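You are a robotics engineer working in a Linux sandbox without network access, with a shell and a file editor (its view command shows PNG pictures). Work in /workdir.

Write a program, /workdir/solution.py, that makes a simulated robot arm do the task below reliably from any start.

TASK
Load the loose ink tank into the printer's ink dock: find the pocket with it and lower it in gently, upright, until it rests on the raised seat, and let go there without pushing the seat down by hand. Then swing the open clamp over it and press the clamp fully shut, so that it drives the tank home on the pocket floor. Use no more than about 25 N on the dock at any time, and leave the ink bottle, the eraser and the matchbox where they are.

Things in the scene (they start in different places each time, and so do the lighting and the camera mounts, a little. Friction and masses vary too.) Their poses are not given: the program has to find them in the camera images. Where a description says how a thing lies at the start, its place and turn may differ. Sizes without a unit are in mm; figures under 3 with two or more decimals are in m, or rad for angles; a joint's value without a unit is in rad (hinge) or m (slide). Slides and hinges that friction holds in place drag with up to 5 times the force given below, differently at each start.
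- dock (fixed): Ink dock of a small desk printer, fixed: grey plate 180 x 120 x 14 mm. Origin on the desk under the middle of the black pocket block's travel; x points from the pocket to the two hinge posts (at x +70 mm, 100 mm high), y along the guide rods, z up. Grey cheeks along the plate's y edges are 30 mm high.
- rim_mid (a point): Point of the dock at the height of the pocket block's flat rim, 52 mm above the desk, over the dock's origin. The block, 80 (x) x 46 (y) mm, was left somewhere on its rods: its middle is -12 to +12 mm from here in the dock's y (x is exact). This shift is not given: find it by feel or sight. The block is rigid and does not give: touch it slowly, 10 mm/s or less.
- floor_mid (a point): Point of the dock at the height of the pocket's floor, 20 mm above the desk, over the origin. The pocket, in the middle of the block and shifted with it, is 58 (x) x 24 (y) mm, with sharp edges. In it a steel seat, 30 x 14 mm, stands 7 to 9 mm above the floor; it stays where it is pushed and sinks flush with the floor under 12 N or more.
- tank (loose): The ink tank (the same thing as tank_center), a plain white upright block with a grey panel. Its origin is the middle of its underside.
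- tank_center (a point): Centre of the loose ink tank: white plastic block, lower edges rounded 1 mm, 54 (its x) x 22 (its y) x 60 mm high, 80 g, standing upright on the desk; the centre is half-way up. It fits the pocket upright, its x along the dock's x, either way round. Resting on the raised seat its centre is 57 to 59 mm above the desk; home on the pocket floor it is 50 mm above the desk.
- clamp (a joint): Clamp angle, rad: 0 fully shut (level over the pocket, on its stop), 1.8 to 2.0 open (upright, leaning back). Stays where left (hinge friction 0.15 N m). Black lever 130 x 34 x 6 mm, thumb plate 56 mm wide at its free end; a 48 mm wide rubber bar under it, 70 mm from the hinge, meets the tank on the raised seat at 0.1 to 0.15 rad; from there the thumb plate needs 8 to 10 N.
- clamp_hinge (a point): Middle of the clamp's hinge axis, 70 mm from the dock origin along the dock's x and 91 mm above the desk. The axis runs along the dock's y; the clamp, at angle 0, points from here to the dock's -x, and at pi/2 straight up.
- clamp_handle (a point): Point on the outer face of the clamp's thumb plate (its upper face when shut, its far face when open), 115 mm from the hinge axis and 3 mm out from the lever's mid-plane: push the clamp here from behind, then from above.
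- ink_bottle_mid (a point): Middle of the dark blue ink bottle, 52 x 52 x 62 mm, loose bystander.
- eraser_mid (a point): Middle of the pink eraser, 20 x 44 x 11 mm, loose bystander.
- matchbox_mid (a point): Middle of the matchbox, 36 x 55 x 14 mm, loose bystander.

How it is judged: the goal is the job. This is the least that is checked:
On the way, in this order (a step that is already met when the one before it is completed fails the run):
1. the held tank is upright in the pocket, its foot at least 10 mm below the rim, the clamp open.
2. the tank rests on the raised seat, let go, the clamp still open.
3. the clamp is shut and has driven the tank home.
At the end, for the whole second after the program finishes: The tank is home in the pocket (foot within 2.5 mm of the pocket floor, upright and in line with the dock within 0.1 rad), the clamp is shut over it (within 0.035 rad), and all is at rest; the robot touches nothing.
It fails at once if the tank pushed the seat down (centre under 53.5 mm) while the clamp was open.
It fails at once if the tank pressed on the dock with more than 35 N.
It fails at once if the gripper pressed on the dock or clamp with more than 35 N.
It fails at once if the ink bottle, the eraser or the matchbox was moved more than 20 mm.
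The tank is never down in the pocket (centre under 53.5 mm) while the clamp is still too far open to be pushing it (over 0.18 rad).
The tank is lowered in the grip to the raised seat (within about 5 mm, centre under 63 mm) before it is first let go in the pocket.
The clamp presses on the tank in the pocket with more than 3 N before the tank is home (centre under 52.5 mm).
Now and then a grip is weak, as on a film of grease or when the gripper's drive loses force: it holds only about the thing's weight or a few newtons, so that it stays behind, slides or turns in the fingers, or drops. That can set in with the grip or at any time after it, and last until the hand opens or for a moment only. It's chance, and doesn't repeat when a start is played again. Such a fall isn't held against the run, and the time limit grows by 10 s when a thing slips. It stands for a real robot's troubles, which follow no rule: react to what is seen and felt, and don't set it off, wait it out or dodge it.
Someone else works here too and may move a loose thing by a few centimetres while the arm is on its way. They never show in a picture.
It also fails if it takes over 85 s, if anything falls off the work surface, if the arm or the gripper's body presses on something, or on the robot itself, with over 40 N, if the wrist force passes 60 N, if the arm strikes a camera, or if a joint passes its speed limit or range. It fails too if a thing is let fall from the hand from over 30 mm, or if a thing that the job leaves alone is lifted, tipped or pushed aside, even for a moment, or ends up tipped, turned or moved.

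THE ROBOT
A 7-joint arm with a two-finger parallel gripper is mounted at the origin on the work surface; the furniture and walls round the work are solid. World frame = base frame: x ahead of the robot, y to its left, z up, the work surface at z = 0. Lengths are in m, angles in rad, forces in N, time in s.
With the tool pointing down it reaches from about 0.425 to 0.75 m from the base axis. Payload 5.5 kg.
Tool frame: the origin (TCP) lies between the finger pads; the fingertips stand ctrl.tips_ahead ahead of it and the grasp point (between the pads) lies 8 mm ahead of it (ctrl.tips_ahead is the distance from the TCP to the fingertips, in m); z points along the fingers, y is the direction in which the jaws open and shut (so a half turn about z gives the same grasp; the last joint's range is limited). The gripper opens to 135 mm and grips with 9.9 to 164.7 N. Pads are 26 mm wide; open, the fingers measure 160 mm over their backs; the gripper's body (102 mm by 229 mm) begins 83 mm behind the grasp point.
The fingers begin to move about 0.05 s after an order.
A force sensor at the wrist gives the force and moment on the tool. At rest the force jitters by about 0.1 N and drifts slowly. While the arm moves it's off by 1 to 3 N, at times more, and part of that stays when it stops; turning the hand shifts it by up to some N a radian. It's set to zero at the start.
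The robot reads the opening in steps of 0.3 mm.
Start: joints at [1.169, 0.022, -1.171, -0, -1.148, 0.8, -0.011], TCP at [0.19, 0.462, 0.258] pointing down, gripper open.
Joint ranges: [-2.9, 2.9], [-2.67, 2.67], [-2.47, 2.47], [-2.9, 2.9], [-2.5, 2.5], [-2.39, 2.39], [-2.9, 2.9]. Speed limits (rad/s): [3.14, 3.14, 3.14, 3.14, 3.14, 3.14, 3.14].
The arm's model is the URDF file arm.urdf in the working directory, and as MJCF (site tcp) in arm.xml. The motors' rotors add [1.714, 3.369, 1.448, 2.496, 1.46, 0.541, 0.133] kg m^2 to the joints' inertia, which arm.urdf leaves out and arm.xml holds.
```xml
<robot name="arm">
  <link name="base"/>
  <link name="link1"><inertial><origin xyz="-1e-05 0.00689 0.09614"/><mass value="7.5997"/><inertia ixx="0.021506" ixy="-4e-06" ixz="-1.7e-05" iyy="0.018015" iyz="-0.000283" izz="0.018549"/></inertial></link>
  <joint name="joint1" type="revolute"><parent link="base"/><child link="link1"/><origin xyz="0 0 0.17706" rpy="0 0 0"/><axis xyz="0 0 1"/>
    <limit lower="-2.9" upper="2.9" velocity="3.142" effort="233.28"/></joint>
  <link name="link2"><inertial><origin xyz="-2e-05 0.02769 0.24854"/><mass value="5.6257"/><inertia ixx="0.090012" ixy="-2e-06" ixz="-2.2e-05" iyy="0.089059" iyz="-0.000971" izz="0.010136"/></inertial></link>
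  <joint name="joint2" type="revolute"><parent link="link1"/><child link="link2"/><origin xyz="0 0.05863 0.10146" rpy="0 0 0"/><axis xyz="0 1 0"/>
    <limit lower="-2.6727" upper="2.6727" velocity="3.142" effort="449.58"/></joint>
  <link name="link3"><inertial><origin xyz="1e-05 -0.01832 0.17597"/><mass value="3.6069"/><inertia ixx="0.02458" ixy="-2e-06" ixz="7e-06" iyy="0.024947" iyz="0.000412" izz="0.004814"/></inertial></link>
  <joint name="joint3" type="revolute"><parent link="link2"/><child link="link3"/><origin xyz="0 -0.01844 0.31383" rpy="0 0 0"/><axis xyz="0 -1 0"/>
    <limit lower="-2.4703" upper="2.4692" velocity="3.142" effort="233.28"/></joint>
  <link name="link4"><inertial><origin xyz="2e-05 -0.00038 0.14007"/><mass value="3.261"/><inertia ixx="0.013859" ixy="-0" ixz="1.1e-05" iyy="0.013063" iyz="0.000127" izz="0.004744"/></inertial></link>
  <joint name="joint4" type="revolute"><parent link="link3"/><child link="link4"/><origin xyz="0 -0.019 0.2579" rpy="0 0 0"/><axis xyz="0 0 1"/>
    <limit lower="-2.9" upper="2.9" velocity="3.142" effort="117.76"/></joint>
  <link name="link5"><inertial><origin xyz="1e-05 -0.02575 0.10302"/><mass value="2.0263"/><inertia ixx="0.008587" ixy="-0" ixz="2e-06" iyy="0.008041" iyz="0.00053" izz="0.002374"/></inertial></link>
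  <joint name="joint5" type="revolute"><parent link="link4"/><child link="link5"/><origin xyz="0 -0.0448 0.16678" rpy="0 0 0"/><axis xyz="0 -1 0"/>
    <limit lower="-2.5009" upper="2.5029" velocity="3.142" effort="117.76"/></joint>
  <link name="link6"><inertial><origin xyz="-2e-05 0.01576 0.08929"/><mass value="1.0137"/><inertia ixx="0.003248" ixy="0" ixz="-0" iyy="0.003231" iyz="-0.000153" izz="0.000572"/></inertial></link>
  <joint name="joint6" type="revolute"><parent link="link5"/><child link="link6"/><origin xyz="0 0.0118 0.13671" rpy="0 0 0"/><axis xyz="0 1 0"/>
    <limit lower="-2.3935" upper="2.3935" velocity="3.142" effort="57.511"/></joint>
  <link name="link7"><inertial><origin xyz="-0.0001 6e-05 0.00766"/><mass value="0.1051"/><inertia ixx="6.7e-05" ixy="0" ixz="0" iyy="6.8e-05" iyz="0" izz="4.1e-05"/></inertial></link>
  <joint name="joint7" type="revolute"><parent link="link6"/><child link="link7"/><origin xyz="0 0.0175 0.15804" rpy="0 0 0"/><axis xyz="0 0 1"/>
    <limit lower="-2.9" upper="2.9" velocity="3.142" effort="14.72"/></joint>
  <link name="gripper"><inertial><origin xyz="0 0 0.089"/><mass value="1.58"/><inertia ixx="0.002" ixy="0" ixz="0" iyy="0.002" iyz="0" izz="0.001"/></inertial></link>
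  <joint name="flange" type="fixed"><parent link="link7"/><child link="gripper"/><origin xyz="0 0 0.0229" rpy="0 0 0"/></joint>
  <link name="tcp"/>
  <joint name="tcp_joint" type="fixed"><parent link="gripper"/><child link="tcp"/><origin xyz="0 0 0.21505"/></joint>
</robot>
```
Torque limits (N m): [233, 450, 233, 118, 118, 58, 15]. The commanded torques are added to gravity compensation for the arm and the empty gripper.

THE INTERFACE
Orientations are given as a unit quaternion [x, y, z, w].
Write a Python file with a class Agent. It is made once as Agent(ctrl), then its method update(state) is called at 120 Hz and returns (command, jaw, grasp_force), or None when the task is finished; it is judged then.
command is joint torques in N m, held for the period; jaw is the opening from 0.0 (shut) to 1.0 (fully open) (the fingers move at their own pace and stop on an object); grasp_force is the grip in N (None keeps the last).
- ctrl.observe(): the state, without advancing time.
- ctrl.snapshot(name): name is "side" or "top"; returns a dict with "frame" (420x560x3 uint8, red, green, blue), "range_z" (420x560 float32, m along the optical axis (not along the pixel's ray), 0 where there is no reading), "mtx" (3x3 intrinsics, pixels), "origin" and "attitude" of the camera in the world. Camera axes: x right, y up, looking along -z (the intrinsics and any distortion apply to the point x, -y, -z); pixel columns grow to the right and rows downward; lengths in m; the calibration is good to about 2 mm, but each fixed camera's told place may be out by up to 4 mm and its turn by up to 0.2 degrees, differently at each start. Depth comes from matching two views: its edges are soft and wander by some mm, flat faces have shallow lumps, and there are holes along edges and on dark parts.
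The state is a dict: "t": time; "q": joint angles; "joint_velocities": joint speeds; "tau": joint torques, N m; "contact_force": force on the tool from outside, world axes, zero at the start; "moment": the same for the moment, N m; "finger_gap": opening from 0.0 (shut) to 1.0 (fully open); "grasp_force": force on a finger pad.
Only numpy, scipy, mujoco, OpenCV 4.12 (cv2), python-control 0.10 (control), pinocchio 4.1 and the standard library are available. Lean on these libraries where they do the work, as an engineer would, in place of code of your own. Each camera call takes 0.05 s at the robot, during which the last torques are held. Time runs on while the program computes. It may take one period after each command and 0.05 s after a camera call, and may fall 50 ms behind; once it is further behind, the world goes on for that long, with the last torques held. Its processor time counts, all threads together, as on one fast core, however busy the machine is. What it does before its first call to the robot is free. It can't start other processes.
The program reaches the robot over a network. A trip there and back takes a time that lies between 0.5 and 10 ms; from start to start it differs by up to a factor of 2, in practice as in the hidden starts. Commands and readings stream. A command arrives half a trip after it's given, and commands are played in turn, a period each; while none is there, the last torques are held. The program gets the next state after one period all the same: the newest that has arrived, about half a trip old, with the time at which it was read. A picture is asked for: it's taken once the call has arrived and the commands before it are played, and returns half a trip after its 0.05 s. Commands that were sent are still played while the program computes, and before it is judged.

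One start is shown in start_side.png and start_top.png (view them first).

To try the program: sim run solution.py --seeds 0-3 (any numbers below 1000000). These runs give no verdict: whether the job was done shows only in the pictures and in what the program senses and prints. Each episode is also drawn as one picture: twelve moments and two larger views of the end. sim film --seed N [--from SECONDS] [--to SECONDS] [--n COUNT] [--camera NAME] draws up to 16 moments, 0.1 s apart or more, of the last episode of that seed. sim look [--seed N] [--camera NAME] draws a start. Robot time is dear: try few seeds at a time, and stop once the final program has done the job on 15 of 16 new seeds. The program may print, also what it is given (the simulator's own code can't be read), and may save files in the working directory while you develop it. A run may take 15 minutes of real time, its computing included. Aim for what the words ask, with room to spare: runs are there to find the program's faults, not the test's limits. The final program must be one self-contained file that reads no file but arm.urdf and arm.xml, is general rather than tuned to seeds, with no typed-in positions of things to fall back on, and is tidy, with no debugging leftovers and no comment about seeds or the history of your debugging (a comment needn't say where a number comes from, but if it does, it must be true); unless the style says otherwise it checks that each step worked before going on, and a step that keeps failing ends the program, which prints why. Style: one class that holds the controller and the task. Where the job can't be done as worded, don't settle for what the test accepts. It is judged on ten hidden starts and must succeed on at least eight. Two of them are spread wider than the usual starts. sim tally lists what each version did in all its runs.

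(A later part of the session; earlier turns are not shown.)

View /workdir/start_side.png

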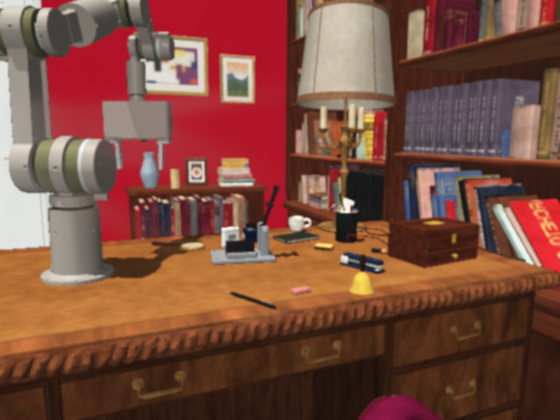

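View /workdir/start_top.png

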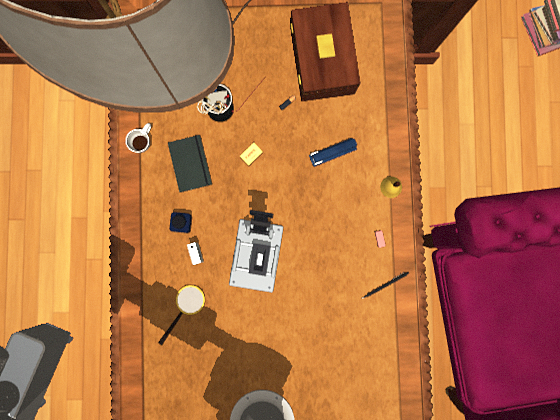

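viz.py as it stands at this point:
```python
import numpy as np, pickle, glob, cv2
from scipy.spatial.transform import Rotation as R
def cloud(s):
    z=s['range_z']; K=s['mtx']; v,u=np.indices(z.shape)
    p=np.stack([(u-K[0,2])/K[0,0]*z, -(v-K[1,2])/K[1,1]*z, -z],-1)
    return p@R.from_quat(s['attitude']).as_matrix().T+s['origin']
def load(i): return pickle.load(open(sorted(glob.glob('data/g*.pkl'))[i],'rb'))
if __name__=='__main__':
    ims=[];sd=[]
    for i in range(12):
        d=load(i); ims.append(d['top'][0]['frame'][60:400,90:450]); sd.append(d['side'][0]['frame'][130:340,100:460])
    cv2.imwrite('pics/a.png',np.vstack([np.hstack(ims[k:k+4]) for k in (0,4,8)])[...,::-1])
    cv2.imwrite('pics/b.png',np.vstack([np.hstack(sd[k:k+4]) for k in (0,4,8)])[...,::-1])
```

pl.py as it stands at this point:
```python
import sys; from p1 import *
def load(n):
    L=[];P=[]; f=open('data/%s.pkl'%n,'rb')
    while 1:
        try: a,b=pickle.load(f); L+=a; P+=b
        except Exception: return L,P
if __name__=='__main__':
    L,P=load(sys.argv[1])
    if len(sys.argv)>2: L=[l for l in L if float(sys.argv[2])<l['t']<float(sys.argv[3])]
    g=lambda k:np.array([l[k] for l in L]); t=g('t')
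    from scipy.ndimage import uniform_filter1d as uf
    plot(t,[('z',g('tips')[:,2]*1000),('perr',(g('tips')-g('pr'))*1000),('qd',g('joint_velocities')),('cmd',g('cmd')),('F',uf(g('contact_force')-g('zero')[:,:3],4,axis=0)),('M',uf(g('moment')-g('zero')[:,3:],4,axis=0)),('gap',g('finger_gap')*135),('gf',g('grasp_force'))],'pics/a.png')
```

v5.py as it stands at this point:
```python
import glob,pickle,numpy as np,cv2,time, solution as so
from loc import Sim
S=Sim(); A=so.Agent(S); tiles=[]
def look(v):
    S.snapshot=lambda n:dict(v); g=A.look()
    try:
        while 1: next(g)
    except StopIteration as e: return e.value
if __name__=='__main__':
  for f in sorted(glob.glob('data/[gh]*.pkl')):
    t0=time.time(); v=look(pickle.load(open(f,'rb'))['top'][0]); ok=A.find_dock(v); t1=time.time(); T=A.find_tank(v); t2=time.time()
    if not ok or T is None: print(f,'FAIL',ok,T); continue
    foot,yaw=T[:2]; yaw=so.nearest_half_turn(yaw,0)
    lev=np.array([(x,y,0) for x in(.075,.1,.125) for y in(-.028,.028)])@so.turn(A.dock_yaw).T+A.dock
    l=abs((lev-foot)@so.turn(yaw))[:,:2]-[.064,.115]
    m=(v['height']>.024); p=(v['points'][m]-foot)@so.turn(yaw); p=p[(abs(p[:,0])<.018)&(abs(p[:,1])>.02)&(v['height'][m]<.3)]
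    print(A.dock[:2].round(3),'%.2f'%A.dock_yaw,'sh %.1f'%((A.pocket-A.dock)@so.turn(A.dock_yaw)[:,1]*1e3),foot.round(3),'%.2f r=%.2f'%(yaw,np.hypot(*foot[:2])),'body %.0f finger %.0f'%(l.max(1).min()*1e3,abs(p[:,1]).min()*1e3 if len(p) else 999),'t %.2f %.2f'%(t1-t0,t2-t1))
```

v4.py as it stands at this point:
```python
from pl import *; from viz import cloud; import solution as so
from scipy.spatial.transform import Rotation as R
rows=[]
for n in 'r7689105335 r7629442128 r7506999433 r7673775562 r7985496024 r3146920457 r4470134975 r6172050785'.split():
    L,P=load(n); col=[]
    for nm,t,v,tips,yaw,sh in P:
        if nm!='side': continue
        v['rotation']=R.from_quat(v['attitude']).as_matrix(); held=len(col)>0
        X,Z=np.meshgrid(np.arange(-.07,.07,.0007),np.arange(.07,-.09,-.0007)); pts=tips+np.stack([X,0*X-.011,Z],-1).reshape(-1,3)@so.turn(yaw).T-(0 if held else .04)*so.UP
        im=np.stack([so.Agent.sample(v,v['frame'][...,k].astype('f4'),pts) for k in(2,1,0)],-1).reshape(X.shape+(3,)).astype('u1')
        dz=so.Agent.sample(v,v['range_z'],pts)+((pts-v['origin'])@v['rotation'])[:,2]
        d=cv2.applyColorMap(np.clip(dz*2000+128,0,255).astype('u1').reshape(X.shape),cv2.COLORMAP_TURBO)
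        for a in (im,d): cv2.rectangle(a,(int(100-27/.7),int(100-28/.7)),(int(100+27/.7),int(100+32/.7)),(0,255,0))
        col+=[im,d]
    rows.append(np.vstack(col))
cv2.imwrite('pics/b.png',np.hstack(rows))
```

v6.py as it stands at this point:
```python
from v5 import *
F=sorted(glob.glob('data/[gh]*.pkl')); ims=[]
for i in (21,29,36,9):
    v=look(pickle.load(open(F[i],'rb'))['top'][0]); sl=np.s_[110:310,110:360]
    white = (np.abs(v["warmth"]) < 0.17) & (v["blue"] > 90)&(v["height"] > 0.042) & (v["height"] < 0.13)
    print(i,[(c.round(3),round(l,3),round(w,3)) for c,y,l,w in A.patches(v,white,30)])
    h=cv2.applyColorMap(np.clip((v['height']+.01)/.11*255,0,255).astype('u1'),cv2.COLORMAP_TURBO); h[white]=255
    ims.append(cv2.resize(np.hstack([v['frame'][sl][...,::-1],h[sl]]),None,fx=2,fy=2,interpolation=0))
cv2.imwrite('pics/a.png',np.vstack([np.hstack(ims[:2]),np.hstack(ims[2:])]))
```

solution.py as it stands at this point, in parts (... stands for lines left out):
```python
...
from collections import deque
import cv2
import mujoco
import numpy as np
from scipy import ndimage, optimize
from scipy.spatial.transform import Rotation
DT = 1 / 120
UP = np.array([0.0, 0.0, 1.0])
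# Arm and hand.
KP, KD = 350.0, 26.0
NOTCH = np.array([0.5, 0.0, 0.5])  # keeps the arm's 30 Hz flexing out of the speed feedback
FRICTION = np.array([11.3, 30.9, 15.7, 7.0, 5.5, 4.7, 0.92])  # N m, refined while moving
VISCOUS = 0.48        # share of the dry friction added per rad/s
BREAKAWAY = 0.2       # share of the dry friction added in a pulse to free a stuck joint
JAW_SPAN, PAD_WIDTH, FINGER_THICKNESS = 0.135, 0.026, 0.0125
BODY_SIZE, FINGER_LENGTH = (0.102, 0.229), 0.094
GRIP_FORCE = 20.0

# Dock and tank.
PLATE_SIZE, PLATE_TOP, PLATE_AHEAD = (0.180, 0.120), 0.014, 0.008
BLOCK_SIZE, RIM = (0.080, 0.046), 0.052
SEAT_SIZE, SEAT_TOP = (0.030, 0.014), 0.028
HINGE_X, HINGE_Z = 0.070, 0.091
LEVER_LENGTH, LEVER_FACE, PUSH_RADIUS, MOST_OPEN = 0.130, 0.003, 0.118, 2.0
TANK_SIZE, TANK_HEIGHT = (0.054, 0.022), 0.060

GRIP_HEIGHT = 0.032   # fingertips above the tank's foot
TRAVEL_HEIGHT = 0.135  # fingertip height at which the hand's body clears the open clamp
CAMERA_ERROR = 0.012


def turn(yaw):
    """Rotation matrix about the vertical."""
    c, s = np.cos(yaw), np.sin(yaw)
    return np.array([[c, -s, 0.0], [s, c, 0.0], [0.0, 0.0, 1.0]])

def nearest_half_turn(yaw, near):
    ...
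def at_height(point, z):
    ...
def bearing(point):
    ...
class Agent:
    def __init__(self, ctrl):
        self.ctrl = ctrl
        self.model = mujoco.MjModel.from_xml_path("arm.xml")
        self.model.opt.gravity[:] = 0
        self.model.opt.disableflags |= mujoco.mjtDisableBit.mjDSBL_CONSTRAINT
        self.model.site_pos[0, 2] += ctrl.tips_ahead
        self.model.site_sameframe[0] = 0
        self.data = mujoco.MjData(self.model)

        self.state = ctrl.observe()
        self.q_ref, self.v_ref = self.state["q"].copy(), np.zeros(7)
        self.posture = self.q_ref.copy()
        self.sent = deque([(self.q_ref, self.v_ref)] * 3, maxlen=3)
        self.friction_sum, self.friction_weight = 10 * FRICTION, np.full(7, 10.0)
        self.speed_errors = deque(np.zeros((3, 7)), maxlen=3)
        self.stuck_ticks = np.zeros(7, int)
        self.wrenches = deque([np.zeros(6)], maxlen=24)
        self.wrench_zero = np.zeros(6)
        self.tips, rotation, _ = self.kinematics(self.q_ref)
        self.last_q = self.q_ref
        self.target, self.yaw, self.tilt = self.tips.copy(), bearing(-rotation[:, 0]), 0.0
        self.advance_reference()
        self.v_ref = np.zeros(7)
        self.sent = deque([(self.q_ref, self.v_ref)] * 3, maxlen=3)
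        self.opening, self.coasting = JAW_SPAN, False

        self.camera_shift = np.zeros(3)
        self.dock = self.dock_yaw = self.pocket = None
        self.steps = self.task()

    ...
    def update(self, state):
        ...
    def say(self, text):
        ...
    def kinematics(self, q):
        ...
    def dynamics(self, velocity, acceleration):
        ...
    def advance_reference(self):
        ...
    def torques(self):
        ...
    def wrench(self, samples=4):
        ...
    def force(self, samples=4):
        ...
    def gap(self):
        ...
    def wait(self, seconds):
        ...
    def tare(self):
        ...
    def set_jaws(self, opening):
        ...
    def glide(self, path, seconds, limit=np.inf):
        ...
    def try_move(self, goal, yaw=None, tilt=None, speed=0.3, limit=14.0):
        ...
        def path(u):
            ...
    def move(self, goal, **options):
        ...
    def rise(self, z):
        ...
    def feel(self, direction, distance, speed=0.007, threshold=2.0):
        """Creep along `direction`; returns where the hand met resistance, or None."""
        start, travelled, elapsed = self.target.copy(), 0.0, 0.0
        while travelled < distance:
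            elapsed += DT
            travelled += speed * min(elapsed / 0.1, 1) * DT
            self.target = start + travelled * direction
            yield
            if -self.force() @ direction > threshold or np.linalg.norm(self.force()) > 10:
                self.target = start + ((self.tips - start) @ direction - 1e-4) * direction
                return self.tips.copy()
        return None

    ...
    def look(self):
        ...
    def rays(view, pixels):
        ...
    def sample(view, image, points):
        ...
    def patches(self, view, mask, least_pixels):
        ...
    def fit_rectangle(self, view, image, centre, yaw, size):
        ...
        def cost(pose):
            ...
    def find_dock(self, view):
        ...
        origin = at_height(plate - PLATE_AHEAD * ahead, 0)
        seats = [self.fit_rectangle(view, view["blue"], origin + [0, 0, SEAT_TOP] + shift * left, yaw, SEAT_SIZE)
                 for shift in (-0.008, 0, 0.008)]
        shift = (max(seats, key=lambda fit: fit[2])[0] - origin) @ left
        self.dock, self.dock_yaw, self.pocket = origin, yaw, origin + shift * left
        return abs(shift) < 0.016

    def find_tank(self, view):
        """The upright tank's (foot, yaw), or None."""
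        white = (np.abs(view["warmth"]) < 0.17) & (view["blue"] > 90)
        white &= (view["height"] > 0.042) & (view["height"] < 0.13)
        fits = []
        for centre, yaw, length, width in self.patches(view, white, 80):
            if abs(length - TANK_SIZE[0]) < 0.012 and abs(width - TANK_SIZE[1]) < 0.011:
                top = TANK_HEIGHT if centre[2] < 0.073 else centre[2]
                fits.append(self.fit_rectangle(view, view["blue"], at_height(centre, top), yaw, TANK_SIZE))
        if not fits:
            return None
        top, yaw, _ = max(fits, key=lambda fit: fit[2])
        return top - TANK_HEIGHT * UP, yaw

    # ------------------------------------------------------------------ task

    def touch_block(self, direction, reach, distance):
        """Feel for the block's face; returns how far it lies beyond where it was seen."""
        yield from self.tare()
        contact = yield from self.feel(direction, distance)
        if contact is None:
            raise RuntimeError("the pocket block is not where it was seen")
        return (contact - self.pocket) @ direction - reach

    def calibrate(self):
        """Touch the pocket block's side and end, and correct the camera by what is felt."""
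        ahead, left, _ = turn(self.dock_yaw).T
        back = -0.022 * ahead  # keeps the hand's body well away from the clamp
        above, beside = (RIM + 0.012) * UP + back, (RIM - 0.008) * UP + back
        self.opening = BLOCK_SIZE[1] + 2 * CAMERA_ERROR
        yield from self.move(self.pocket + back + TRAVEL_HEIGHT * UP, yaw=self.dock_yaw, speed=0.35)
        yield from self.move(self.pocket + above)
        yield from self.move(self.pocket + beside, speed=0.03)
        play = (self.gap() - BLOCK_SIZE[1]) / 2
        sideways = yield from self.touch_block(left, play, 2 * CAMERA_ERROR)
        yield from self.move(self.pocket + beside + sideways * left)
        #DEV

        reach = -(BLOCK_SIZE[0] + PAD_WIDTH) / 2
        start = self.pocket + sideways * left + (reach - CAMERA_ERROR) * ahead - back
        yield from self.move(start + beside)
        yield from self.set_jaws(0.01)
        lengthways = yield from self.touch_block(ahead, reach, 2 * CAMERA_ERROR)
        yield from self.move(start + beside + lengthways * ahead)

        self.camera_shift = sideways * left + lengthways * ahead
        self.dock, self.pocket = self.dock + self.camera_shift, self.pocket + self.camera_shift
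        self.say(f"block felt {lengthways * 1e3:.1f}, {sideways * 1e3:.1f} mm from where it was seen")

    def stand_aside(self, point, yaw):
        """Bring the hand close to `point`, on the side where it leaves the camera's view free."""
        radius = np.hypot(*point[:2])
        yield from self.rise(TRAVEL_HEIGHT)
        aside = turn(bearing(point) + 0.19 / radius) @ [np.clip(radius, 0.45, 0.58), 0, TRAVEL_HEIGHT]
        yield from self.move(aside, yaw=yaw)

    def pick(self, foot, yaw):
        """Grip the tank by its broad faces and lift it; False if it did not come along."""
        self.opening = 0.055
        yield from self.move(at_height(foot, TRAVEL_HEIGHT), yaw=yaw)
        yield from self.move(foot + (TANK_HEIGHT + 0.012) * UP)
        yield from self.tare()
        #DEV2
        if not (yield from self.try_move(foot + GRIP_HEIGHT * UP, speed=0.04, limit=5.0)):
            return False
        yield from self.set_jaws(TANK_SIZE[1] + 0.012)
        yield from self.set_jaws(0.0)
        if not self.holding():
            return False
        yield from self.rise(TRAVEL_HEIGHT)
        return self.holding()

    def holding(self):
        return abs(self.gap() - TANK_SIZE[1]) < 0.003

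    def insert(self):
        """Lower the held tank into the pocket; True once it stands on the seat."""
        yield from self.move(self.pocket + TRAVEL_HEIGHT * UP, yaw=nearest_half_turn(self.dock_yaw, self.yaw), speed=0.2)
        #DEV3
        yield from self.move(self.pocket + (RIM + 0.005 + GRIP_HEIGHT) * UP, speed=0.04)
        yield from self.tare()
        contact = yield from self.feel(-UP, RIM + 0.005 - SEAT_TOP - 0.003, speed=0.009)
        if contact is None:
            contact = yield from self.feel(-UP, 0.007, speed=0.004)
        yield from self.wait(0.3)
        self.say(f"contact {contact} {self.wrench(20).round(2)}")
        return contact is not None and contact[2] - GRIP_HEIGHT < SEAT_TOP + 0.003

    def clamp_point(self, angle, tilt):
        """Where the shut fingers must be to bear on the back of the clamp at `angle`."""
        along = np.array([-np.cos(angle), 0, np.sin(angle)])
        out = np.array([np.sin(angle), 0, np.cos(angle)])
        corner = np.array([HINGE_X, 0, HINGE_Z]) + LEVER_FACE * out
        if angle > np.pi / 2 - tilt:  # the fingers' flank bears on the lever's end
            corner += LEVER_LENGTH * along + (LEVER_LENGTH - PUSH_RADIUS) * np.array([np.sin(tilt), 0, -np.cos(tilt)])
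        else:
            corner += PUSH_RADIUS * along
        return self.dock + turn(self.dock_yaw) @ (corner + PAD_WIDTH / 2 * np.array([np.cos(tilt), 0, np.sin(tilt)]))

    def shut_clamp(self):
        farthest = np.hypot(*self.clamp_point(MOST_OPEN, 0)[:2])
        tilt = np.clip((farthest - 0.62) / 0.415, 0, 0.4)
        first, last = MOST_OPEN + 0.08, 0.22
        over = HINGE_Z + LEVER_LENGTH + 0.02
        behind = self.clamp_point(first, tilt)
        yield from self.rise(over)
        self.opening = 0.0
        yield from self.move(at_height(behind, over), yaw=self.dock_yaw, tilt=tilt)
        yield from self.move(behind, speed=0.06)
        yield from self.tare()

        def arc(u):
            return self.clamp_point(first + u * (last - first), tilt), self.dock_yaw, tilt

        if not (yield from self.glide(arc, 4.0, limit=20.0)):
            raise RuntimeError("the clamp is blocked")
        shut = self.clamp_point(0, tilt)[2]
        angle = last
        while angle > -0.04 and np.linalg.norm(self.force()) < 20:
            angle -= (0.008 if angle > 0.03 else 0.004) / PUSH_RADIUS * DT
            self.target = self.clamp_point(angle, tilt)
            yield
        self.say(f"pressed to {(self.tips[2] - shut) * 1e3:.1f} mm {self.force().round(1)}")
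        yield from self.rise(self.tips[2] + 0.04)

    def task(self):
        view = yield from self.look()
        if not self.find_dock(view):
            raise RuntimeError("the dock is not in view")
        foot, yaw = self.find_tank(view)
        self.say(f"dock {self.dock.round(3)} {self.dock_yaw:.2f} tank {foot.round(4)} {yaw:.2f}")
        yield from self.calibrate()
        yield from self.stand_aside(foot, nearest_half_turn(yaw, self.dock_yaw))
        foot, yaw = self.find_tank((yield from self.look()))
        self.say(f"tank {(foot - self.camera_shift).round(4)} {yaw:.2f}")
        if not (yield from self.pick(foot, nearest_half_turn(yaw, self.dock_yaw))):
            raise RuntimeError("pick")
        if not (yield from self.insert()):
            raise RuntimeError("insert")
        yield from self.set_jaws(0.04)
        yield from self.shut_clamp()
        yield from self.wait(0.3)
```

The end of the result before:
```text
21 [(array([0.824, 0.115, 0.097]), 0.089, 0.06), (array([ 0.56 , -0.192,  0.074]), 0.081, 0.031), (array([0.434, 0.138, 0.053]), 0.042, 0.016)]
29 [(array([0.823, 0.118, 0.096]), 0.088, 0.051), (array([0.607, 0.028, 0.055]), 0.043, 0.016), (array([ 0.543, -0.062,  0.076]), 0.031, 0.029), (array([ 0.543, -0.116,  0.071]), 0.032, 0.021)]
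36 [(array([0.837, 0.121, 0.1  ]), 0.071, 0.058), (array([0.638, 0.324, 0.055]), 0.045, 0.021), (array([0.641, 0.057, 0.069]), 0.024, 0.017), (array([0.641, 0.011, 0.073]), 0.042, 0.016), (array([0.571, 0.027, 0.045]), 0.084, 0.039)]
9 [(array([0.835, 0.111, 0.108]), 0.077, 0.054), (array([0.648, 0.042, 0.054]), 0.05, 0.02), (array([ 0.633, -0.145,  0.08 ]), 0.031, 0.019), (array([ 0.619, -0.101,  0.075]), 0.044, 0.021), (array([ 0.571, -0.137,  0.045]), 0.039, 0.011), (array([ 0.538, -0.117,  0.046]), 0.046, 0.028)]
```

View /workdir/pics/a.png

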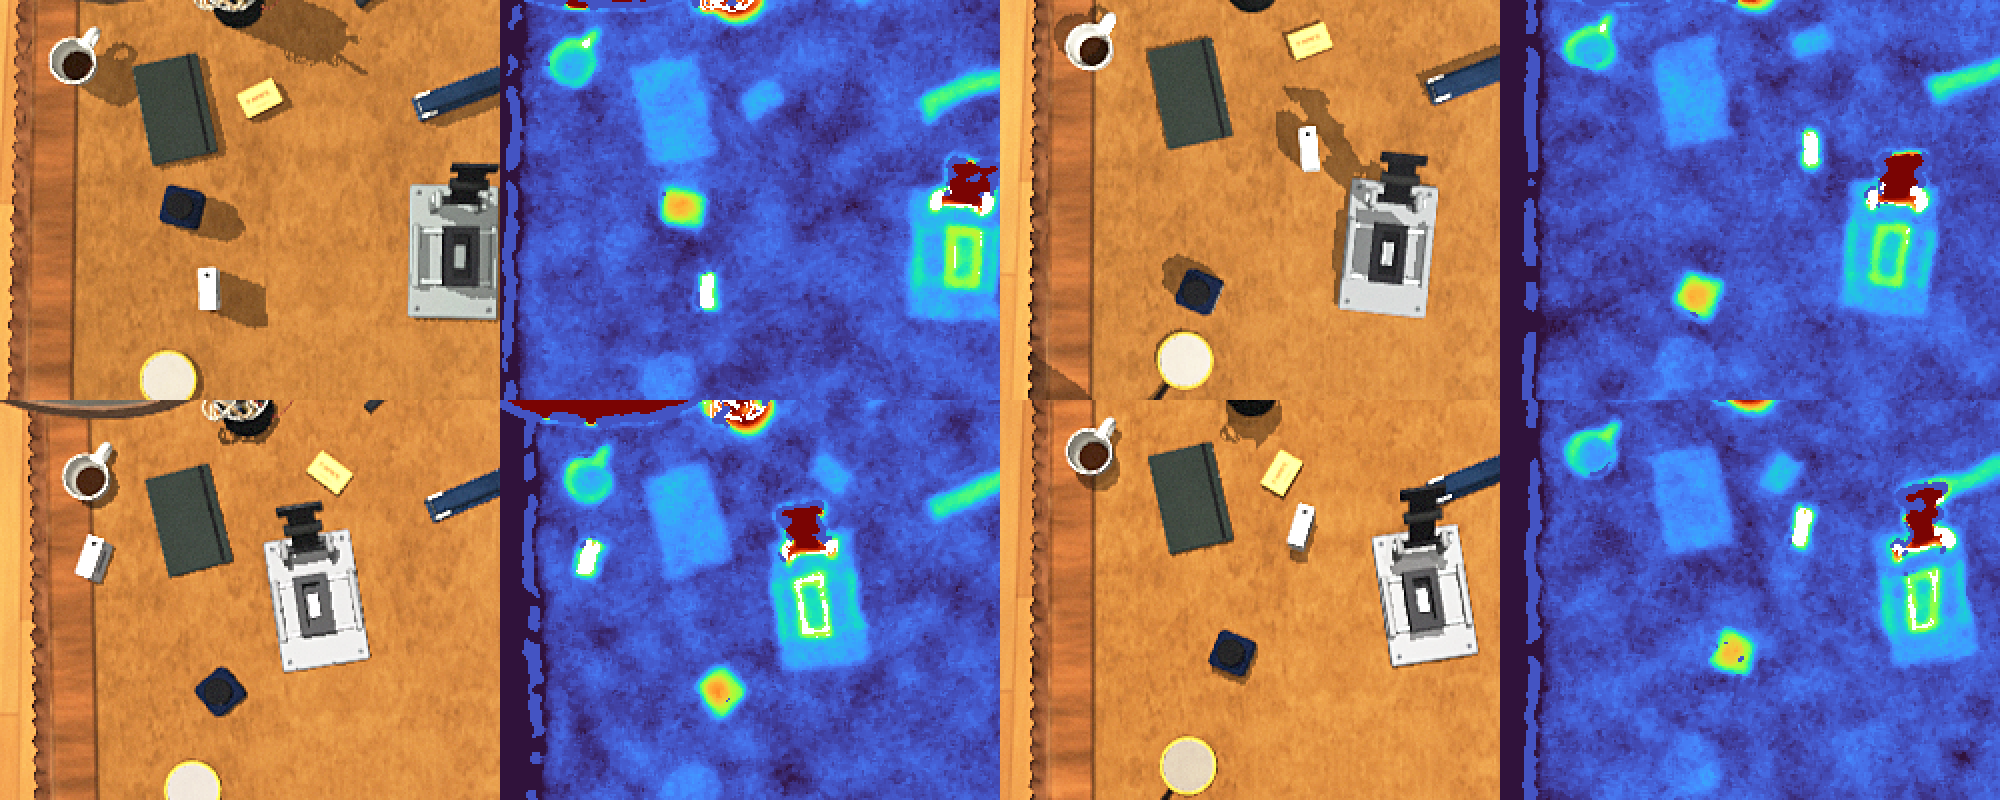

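```bash
cd /workdir; cat > v7.py <<'E'
from viz import *; from pl import load as ld
P=[]
for i in range(12):
    d=load(i)
    for n in d:
        s=d[n][0]; c=cloud(s); g=cv2.morphologyEx(s['range_z'],cv2.MORPH_GRADIENT,np.ones((3,3)))<.05; P.append(c[g&(s['range_z']>0)])
P=np.vstack(P); P=P[(P[:,0]>.6)&(P[:,0]<1.1)&(P[:,1]>0)&(P[:,1]<.55)&(P[:,2]>.2)&(P[:,2]<.9)]
for z in np.arange(.25,.8,.03):
    Q=P[abs(P[:,2]-z)<.015]; print('z %.2f'%z,len(Q),[round(float(np.percentile(Q[abs(Q[:,1]-y)<.015,0],2)),3) if (abs(Q[:,1]-y)<.015).sum()>15 else None for y in(.06,.1,.15,.2,.25,.3,.35,.4)])
L,pics=pickle.load(open('data/t1.pkl','rb'))
for p,tcp in zip(pics,([.45,.2,.2],[.4,-.3,.12])):
    Q=np.vstack([cloud(s)[(cv2.morphologyEx(s['range_z'],cv2.MORPH_GRADIENT,np.ones((3,3)))<.03)&(s['range_z']>0)] for s in p.values()])-tcp
    a=np.arctan2(tcp[1],tcp[0]); Q=Q@R.from_euler('z',a).as_matrix(); Q=Q[(abs(Q[:,1])<.2)&(Q[:,0]>-.08)&(Q[:,0]<.12)]
    for z in np.arange(.24,.56,.04):
        q=Q[abs(Q[:,2]-z)<.02]
        if len(q)>5: print('above tcp %.2f rad %.3f lat %.3f %.3f'%(z,np.percentile(q[:,0],99.5),*np.percentile(q[:,1],[.5,99.5])))
E
python v7.py
```

```text
z 0.25 14 [None, None, None, None, None, None, None, None]
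z 0.28 17 [None, None, None, None, None, 0.919, None, None]
z 0.31 194 [None, None, None, None, 0.899, 0.913, None, None]
z 0.34 552 [None, None, None, None, 0.903, 0.907, None, None]
z 0.37 142 [None, None, None, 0.888, None, 0.916, None, None]
z 0.40 569 [None, None, None, 0.889, None, 0.919, 0.853, None]
z 0.43 436 [None, None, None, 0.895, None, 0.915, 0.852, None]
z 0.46 248 [None, None, None, 0.716, None, 0.936, 0.855, None]
z 0.49 17341 [0.772, 0.734, 0.712, 0.709, 0.712, 0.722, 0.74, 0.767]
z 0.52 26727 [0.78, 0.741, 0.718, 0.713, 0.716, 0.724, 0.743, 0.77]
z 0.55 27510 [0.788, 0.746, 0.723, 0.718, 0.719, 0.729, 0.748, 0.776]
z 0.58 28582 [0.796, 0.753, 0.729, 0.723, 0.722, 0.735, 0.752, 0.779]
z 0.61 29222 [0.802, 0.758, 0.733, 0.727, 0.728, 0.738, 0.755, 0.785]
z 0.64 30372 [0.806, 0.764, 0.737, 0.731, 0.733, 0.742, 0.76, 0.789]
z 0.67 31375 [0.806, 0.772, 0.741, 0.735, 0.736, 0.747, 0.764, 0.791]
z 0.70 31673 [0.824, 0.778, 0.746, 0.739, 0.739, 0.751, 0.77, 0.797]
z 0.73 31496 [None, 0.784, 0.751, 0.743, 0.745, 0.755, 0.775, 0.8]
z 0.76 26965 [None, 0.789, 0.756, 0.747, 0.75, 0.759, 0.777, None]
z 0.79 9056 [None, 0.794, 0.759, 0.749, 0.75, 0.761, 0.779, None]
above tcp 0.24 rad 0.057 lat -0.081 0.084
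above tcp 0.28 rad -0.002 lat -0.031 -0.006
above tcp 0.32 rad 0.001 lat -0.032 -0.004
above tcp 0.36 rad -0.000 lat -0.135 -0.006
above tcp 0.40 rad 0.031 lat -0.135 -0.008
above tcp 0.44 rad 0.034 lat -0.129 0.004
above tcp 0.48 rad -0.012 lat -0.076 -0.037
above tcp 0.52 rad -0.036 lat -0.073 0.088
above tcp 0.56 rad -0.047 lat -0.071 0.089
above tcp 0.24 rad 0.031 lat -0.032 0.091
above tcp 0.28 rad 0.032 lat -0.035 -0.007
above tcp 0.32 rad 0.028 lat -0.033 -0.009
above tcp 0.36 rad 0.036 lat -0.131 0.025
above tcp 0.40 rad 0.041 lat -0.133 0.011
above tcp 0.44 rad 0.032 lat -0.131 0.011
above tcp 0.48 rad -0.003 lat -0.079 0.068
above tcp 0.52 rad -0.021 lat -0.078 0.098
above tcp 0.56 rad -0.029 lat -0.066 0.096
```

```bash
cd /workdir; python - <<'E'
s=open('solution.py').read()
a=s.index("    def find_tank(self, view):")
s=s[:a]+'''    def find_tank(self, view):
        """The upright tank's (foot, yaw), or None."""
        raised = (np.abs(view["warmth"]) < 0.17) & (view["height"] > 0.04) & (view["height"] < 0.13)
        best, best_contrast = None, 40.0
        for brightness in (170, 90):
            for centre, yaw, length, width in self.patches(view, raised & (view["blue"] > brightness), 40):
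                x, y, _ = self.in_dock(centre)
                on_posts = abs(x - HINGE_X) < 0.03 and abs(y) < 0.055
                if on_posts or not (0.032 < length < 0.07 and width < 0.038):
                    continue
                on_dock = abs(x) < PLATE_SIZE[0] / 2 and abs(y) < PLATE_SIZE[1] / 2
                levels = np.array([PLATE_TOP, SEAT_TOP, RIM] if on_dock else [0.0])
                tops = levels + TANK_HEIGHT
                top = tops[np.argmin(np.abs(tops - DEPTH_BLUR - centre[2]))]
                if abs(top - centre[2]) > 0.018:
                    continue
                centre, yaw, contrast = self.fit_rectangle(view, view["blue"], at_height(centre, top), yaw, TANK_SIZE)
                if contrast > best_contrast:
                    best, best_contrast = (centre - TANK_HEIGHT * UP, yaw), contrast
        return best

    def free_spot(self, view, near):
        """The bare bit of desk closest to `near` that leaves the hand room all round."""
        level = np.abs(cv2.blur(view["height"], (7, 7))) < 0.009
        tint = cv2.blur(view["warmth"], (3, 3))
        bare = level & (tint > 0.7 * np.median(tint[level]))
        room = cv2.distanceTransform(bare.astype(np.uint8), cv2.DIST_L2, 3) * view["origin"][2] / view["mtx"][0, 0]
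        spots = np.array([turn(bearing(near) + angle) @ [radius, 0, 0]
                          for radius in np.arange(0.44, 0.6, 0.02) for angle in np.arange(-0.8, 0.8, 0.04)])
        room = self.sample(view, room, spots)
        room[np.linalg.norm(self.in_dock(spots) - CLAMP_MIDDLE, axis=1) < 0.19] = 0
        if room.max() < 0.05:
            raise RuntimeError("there is no room on the desk to put the tank down")
        spots = spots[room >= min(room.max(), 0.07)]
        return spots[np.argmin(np.linalg.norm(spots - near, axis=1))]

    # ------------------------------------------------------------------ planning

    def in_dock(self, points):
        return (points - self.dock) @ turn(self.dock_yaw)

    def is_seated(self, foot, yaw):
        x, y, _ = (foot - self.pocket) @ turn(self.dock_yaw)
        return (abs(x) < 0.005 and abs(y) < 0.004 and abs(foot[2] - SEAT_TOP) < 0.005
                and abs(nearest_half_turn(yaw, self.dock_yaw) - self.dock_yaw) < 0.1)

    @staticmethod
    def lean(point, yaw):
        """The least tilt of the hand that keeps the bulky wrist in from the furniture."""
        tilts = np.linspace(0, 0.45, 16)
        wrists = point[:2] - WRIST_LENGTH * np.outer(np.sin(tilts), turn(yaw)[:2, 0])
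        return tilts[np.argmin(np.maximum(np.linalg.norm(wrists, axis=1), WRIST_REACH))]

    def grip_opening(self, view, foot, yaw, depth, width):
        """How far to open round a tank that is `width` across the jaws; None if the hand has no room."""
        clamp = np.array([(x, y, 0) for x in np.linspace(HINGE_X + 0.005, 0.127, 4) for y in (-0.028, 0, 0.028)])
        clamp = (clamp @ turn(self.dock_yaw).T + self.dock - foot) @ turn(yaw)
        if np.any(np.all(np.abs(clamp[:, :2]) < BODY_REACH + 0.008, axis=1)):
            return None
        clutter = (view["height"] > foot[2] + GRIP_HEIGHT - 0.006) & (view["height"] < 0.12) & (view["warmth"] < 0.17)
        x, y, _ = np.abs((view["points"][clutter] - foot) @ turn(yaw)).T
        in_the_way = (x < PAD_WIDTH / 2 + 0.008) & ((y > width / 2 + 0.014) | (x > depth / 2 + 0.014))
        opening = 2 * (np.min(y[in_the_way], initial=1.0) - FINGER_THICKNESS - 0.008)
        return min(opening, width + 0.032) if opening > width + 0.007 else None

    def grip_point(self, foot, yaw):
        """Where the fingertips are when they hold a tank that stands at `foot`."""
        return foot + turn(yaw) @ (GRIP_HEIGHT * UP + np.sin(self.tilt) * np.array([0.011, 0, PAD_WIDTH / 2]))

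    def clamp_point(self, angle, tilt):
        """Where the shut fingers must be to bear on the back of the clamp at `angle`."""
        along = np.array([-np.cos(angle), 0, np.sin(angle)])
        out = np.array([np.sin(angle), 0, np.cos(angle)])
        corner = np.array([HINGE_X, 0, HINGE_Z]) + LEVER_FACE * out
        if angle > np.pi / 2 - tilt:  # the fingers' flank bears on the lever's end
            fingers = np.array([np.sin(tilt), 0, -np.cos(tilt)])
            corner += LEVER_LENGTH * along + (LEVER_LENGTH - PUSH_RADIUS) * fingers
        else:
            corner += PUSH_RADIUS * along
        across = np.array([np.cos(tilt), 0, np.sin(tilt)])
        return self.dock + turn(self.dock_yaw) @ (corner + PAD_WIDTH / 2 * across)

    # ------------------------------------------------------------------ task

    def travel(self, goal, **options):
        """Go to above `goal` at travel height, round the open clamp if it is in the way."""
        yield from self.rise(TRAVEL_HEIGHT)
        ends = self.in_dock(np.array([self.target, goal]))
        if np.linalg.norm((np.linspace(*ends, 30) - CLAMP_MIDDLE)[:, :2], axis=1).min() < 0.085:
            for x, y, _ in ends:
                if x > 0.02:
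                    yield from self.move(self.dock + turn(self.dock_yaw) @ [0, np.copysign(0.12, y), TRAVEL_HEIGHT])
        yield from self.move(at_height(goal, TRAVEL_HEIGHT), **options)

    def touch_block(self, direction, reach):
        """Feel for a face of the block; returns how far it lies beyond where it was seen."""
        yield from self.tare()
        contact = yield from self.feel(direction, 2 * CAMERA_ERROR)
        if contact is None:
            raise RuntimeError("the pocket block is not where it was seen")
        return (contact - self.pocket) @ direction - reach

    def calibrate(self):
        """Touch the pocket block's side and end, and correct the camera by what is felt."""
        ahead, left, _ = turn(self.dock_yaw).T
        astride = self.pocket - 0.022 * ahead + (RIM - 0.008) * UP  # well away from the clamp
        self.opening = BLOCK_SIZE[1] + 2 * CAMERA_ERROR
        yield from self.travel(astride, yaw=self.dock_yaw, speed=0.35)
        yield from self.move(at_height(astride, RIM + 0.008))
        yield from self.tare()
        if (yield from self.feel(-UP, 0.016, speed=0.01, threshold=4.0)) is not None:
            raise RuntimeError("the fingers do not fit round the pocket block")
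        sideways = yield from self.touch_block(left, (self.gap() - BLOCK_SIZE[1]) / 2)
        yield from self.move(astride + sideways * left)

        reach = -(BLOCK_SIZE[0] + PAD_WIDTH) / 2
        before = at_height(self.pocket, astride[2]) + sideways * left + (reach - CAMERA_ERROR) * ahead
        yield from self.move(before)
        yield from self.set_jaws(0.01)
        lengthways = yield from self.touch_block(ahead, reach)
        yield from self.move(before + lengthways * ahead)

        self.camera_shift = sideways * left + lengthways * ahead
        self.dock, self.pocket = self.dock + self.camera_shift, self.pocket + self.camera_shift
        self.say(f"block felt {lengthways * 1e3:+.1f}, {sideways * 1e3:+.1f} mm from where it was seen")

    def look_for_tank(self, guess, camera):
        """Stand beside `guess`, out of the camera's way, and find the tank: (view, foot, yaw)."""
        radius = np.clip(np.hypot(*guess[:2]), 0.45, 0.58)
        side = np.copysign(1, bearing(guess) - bearing(camera))
        for distance in (0.2, 0.35, -0.35):
            azimuth = bearing(guess) + side * distance / radius
            yield from self.travel(turn(azimuth) @ [radius, 0, 0], yaw=bearing(guess), tilt=0.0)
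            view = yield from self.look()
            if tank := self.find_tank(view):
                return view, *tank
        raise RuntimeError("no upright tank is in view")

    def holding(self):
        return abs(self.gap() - self.held_width) < 0.003

    def pick(self, foot, yaw, width, opening):
        """Grip the tank, `width` across the jaws, and lift it; False if it did not come along."""
        self.opening = opening
        yield from self.travel(foot, yaw=yaw, tilt=self.lean(foot, yaw))
        grip = self.grip_point(foot, yaw)
        yield from self.move(grip + (TANK_HEIGHT - GRIP_HEIGHT + 0.012) * UP)
        yield from self.tare()
        if not (yield from self.try_move(grip, speed=0.035, limit=5.0)):
            return False
        yield from self.set_jaws(width + 0.006)
        yield from self.set_jaws(0.0)
        self.held_width = width
        if self.holding():
            yield from self.rise(TRAVEL_HEIGHT)
        return self.holding()

    def let_go(self):
        self.held_width = 0.0
        yield from self.set_jaws(self.gap() + 0.018)

    def put_down(self, spot):
        """Stand the held tank on the desk, feeling for it in case the tank has slid in the grip."""
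        yield from self.travel(spot, speed=0.2)
        yield from self.move(self.grip_point(spot, self.yaw) + MOST_SLIDE * UP)
        yield from self.tare()
        yield from self.feel(-UP, MOST_SLIDE + GRIP_HEIGHT - 0.008, speed=0.015, threshold=LIGHT_TOUCH)

    def lower(self, over):
        """Lower the held tank until it rests on something; returns the height its foot should have."""
        yield from self.tare()
        slowly_from = over[2] + SEAT_TOP + 0.002
        contact = yield from self.feel(-UP, self.target[2] - slowly_from, speed=0.01, threshold=LIGHT_TOUCH)
        if contact is None:
            yield from self.feel(-UP, 0.006, speed=0.004, threshold=LIGHT_TOUCH)
        return self.tips[2] - over[2]

    def insert(self):
        """Find the pocket with the held tank and lower it onto the seat; False if that fails."""
        centred = self.grip_point(self.pocket, self.dock_yaw)
        yield from self.travel(centred, yaw=self.dock_yaw, speed=0.2)
        clear = RIM + MOST_SLIDE
        for x, y in POCKET_SEARCH:
            if not self.holding():
                return False
            over = centred + turn(self.dock_yaw) @ [x, y, 0]
            yield from self.move(over + clear * UP)
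            foot = yield from self.lower(over)
            self.say(f"tank came to rest {foot * 1e3:.1f} mm above the desk")
            if foot < RIM - 0.004:
                return self.holding()
            if foot > RIM + 0.003:  # it hangs low or askew in the grip
                return False
            clear = foot + 0.002
            yield from self.move(over + clear * UP)
        return False

    def load_tank(self, guess, camera):
        """Pick and insert until the camera confirms that the tank stands on the seat."""
        lowered = False
        for attempt in range(TRIES + 1):
            view, foot, yaw = yield from self.look_for_tank(guess, camera)
            self.say(f"tank seen at {foot.round(4)}, turned {yaw:.2f}")
            if lowered and self.is_seated(foot, yaw):
                return
            if attempt == TRIES:
                break
            lowered = False
            length, width = TANK_SIZE
            broad = nearest_half_turn(yaw, bearing(foot))
            endwise = nearest_half_turn(yaw + np.pi / 2, bearing(foot))
            if opening := self.grip_opening(view, foot, broad, length, width):
                if (yield from self.pick(foot, broad, width, opening)):
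                    lowered = yield from self.insert()
            elif opening := self.grip_opening(view, foot, endwise, width, length):
                self.say("no room to grip the tank's broad faces; moving it into the open")
                yield from self.pick(foot, endwise, length, opening)
            else:
                raise RuntimeError("there is no room to grip the tank")
            if not lowered and self.held_width and self.holding():
                yield from self.put_down(self.free_spot(view, self.tips))
            guess = self.tips.copy()
            yield from self.let_go()
        raise RuntimeError(f"the tank is not on the seat after {TRIES} tries")

    def press_clamp(self, angle, tilt):
        """Press the clamp from `angle` onto its stop; True if it stays shut when released."""
        shut = self.clamp_point(0, tilt)[2]
        while angle > -0.06:
            angle -= (0.008 if angle > 0.02 else 0.004) / PUSH_RADIUS * DT
            self.target = self.clamp_point(angle, tilt)
            yield
            force = np.linalg.norm(self.force())
            if force > MOST_PRESS or (force > FIRM_PRESS and self.tips[2] < shut + 0.0005):
                break
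        yield from self.rise(self.tips[2] + 0.004)
        yield from self.tare()
        contact = yield from self.feel(-UP, 0.007, speed=0.005)
        angle = np.nan if contact is None else (contact[2] - shut) / PUSH_RADIUS
        self.say(f"clamp pressed with {force:.0f} N; it rests at {angle:.3f} rad")
        return abs(angle) < 0.02

    def shut_clamp(self):
        """Swing the clamp over the tank from behind with the shut fingers and press it home."""
        first, last = MOST_OPEN + 0.08, 0.22
        tilt = self.lean(self.clamp_point(first, 0), self.dock_yaw)
        behind, over = self.clamp_point(first, tilt), HINGE_Z + LEVER_LENGTH + 0.02
        self.opening = 0.0
        yield from self.rise(over)
        yield from self.move(at_height(behind, over), yaw=self.dock_yaw, tilt=tilt)
        yield from self.move(behind, speed=0.06)
        yield from self.tare()

        def arc(u):
            return self.clamp_point(first + u * (last - first), tilt), self.dock_yaw, tilt

        if not (yield from self.glide(arc, 4.5, limit=FIRM_PRESS)):
            raise RuntimeError("the clamp is blocked on its way over the tank")
        for _ in range(2):
            is_shut = yield from self.press_clamp(last, tilt)
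            yield from self.move(self.clamp_point(last, tilt), limit=MOST_PRESS)
            if is_shut:
                return
        raise RuntimeError("the clamp does not stay shut")

    def task(self):
        for _ in range(TRIES):
            view = yield from self.look()
            if self.find_dock(view) and (tank := self.find_tank(view)):
                break
        else:
            raise RuntimeError("the dock and the tank are not both in view")
        yield from self.calibrate()
        yield from self.load_tank(tank[0], view["origin"])
        yield from self.shut_clamp()
        yield from self.wait(0.3)
        self.say("the tank is home and the clamp is shut")
'''
s=s.replace('''BODY_SIZE, FINGER_LENGTH = (0.102, 0.229), 0.094
GRIP_FORCE = 20.0
''','''BODY_REACH = np.array([0.064, 0.115])  # of the hand's body from its axis, across and along the jaws
WRIST_LENGTH, WRIST_REACH = 0.415, 0.62  # fingertips to wrist; most distance of wrist from base axis
''')
s=s.replace('''TANK_SIZE, TANK_HEIGHT''','''CLAMP_MIDDLE = np.array([0.1, 0.0, 0.0])  # where the open clamp stands, in the dock's frame
TANK_SIZE, TANK_HEIGHT''',1)
s=s.replace('''GRIP_HEIGHT = 0.032   # fingertips above the tank's foot
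TRAVEL_HEIGHT = 0.135  # fingertip height at which the hand's body clears the open clamp
CAMERA_ERROR = 0.012
''','''# Task.
GRIP_FORCE, LIGHT_TOUCH, FIRM_PRESS, MOST_PRESS = 20.0, 1.3, 18.0, 23.0  # N
GRIP_HEIGHT = 0.032    # fingertips above the tank's foot
MOST_SLIDE = 0.026     # how far the tank can slide down and still be held
TRAVEL_HEIGHT = 0.135  # fingertip height at which the hand's body clears the open clamp
CAMERA_ERROR = 0.012
DEPTH_BLUR = 0.004     # the tank's narrow top reads about this much too low
POCKET_SEARCH = [(0, 0), (-0.003, 0), (0.003, 0), (0, -0.0015), (0, 0.0015)]
TRIES = 4
''')
s=s.replace("        self.posture = self.q_ref.copy()\n        self.sent = deque([(self.q_ref, self.v_ref)] * 3, maxlen=3)\n","        self.sent = deque(maxlen=3)\n")
s=s.replace("        self.sent = deque([(self.q_ref, self.v_ref)] * 3, maxlen=3)\n        self.opening, self.coasting = JAW_SPAN, False","        self.sent.extend([(self.q_ref, self.v_ref)] * 3)\n        self.opening, self.held_width, self.coasting = JAW_SPAN, 0.0, False")
s=s.replace('''        while travelled < distance:
''','''        while travelled < distance and (self.holding() or not self.held_width):
''')
s=s.replace("-self.force() @ direction > threshold or np.linalg.norm(self.force()) > 10","-self.force(8) @ direction > threshold or -self.force() @ direction > 2 * threshold or np.linalg.norm(self.force()) > 10")
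open('solution.py','w').write(s)
E
python - <<'E'
from pl import *
from scipy.ndimage import uniform_filter1d as uf
for n in 'r7689105335 r7629442128 r7506999433 r7673775562 r7985496024 r3146920457 r4470134975 r6172050785'.split():
    L,P=load(n); g=lambda k:np.array([l[k] for l in L]); z=g('tips')[:,2]; F=g('contact_force')-g('zero')[:,:3]; t=g('t')
    k=(abs(g('finger_gap')*135-22)<2)&(z>.0625)&(z<.0885)&(t>16.5); k2=(abs(g('finger_gap')*135-22)<2)&(z<.0625)&(t>19)
    print(uf(F,8,axis=0)[k].max(0).round(2),uf(F,4,axis=0)[k].max(0).round(2),'peak',F[k2,2].max().round(1))
E
cat > v8.py <<'E'
from v5 import *
tiles=[]
for i,f in enumerate(sorted(glob.glob('data/[gh]*.pkl'))):
    v=look(pickle.load(open(f,'rb'))['top'][0]); ok=A.find_dock(v); T=A.find_tank(v)
    if not ok or T is None: print(i,'FAIL'); continue
    foot,yaw=T; b=so.nearest_half_turn(yaw,so.bearing(foot)); e=so.nearest_half_turn(yaw+np.pi/2,so.bearing(foot))
    o=A.grip_opening(v,foot,b,.054,.022); sp=A.free_spot(v,foot); sp2=A.free_spot(v,A.pocket)
    if o is None or o<.0539 or A.lean(foot,b)>0: print(i,foot.round(3),o,A.grip_opening(v,foot,e,.022,.054),A.lean(foot,b),A.lean(foot,e))
    X,Y=np.meshgrid(np.arange(.75,.3,-.0025),np.arange(.42,-.35,-.0035),indexing='ij'); pts=np.stack([X,Y,0*X+.06],-1).reshape(-1,3)
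    im=np.stack([A.sample(v,v['frame'][...,k],pts) for k in(2,1,0)],-1).reshape(X.shape+(3,)).copy()
    px=lambda p:(int((.42-p[1])/.0035),int((.75-p[0])/.0025))
    cv2.polylines(im,[np.array([px(foot+so.turn(yaw)@[a*.03,c*.015,0]) for a,c in((1,1),(1,-1),(-1,-1),(-1,1))])],True,(0,0,255)); cv2.circle(im,px(sp),4,(0,255,0),-1); cv2.circle(im,px(sp2),4,(255,0,0),-1); tiles.append(im)
tiles+=[tiles[0]*0]*(-len(tiles)%8); cv2.imwrite('pics/a.png',np.vstack([np.hstack(tiles[k:k+8]) for k in range(0,len(tiles),8)]))
E
python v8.py
```

View /workdir/pics/a.png

```text
[0.24 0.41 0.29] [0.32 0.45 0.66] peak 4.5
[0.34 0.3  0.59] [0.44 0.35 0.63] peak 7.7
[0.38 0.48 0.36] [0.67 0.5  0.59] peak 7.5
[0.47 0.51 0.44] [0.56 0.57 0.48] peak 4.1
[0.51 0.47 0.32] [0.55 0.57 0.4 ] peak 3.0
[0.44 0.27 0.69] [0.54 0.31 1.06] peak 4.6
[0.25 0.43 0.57] [0.48 0.52 0.68] peak 3.9
[0.16 0.51 0.46] [0.25 0.59 0.64] peak 4.9
9 [0.65  0.043 0.   ] None 0.086 0.09000000000000001 0.30000000000000004
11 [0.578 0.28  0.   ] 0.054 0.086 0.09000000000000001 0.09000000000000001
29 [0.609 0.031 0.   ] None 0.086 0.0 0.0
36 [0.639 0.321 0.   ] 0.054 0.086 0.39 0.36000000000000004
37 [0.671 0.081 0.   ] 0.054 0.086 0.15000000000000002 0.24000000000000002
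38 [0.615 0.08  0.   ] 0.054 0.086 0.030000000000000002 0.030000000000000002
42 [0.569 0.264 0.   ] 0.054 0.086 0.030000000000000002 0.060000000000000005
43 [0.635 0.261 0.   ] 0.054 0.086 0.18000000000000002 0.27
```

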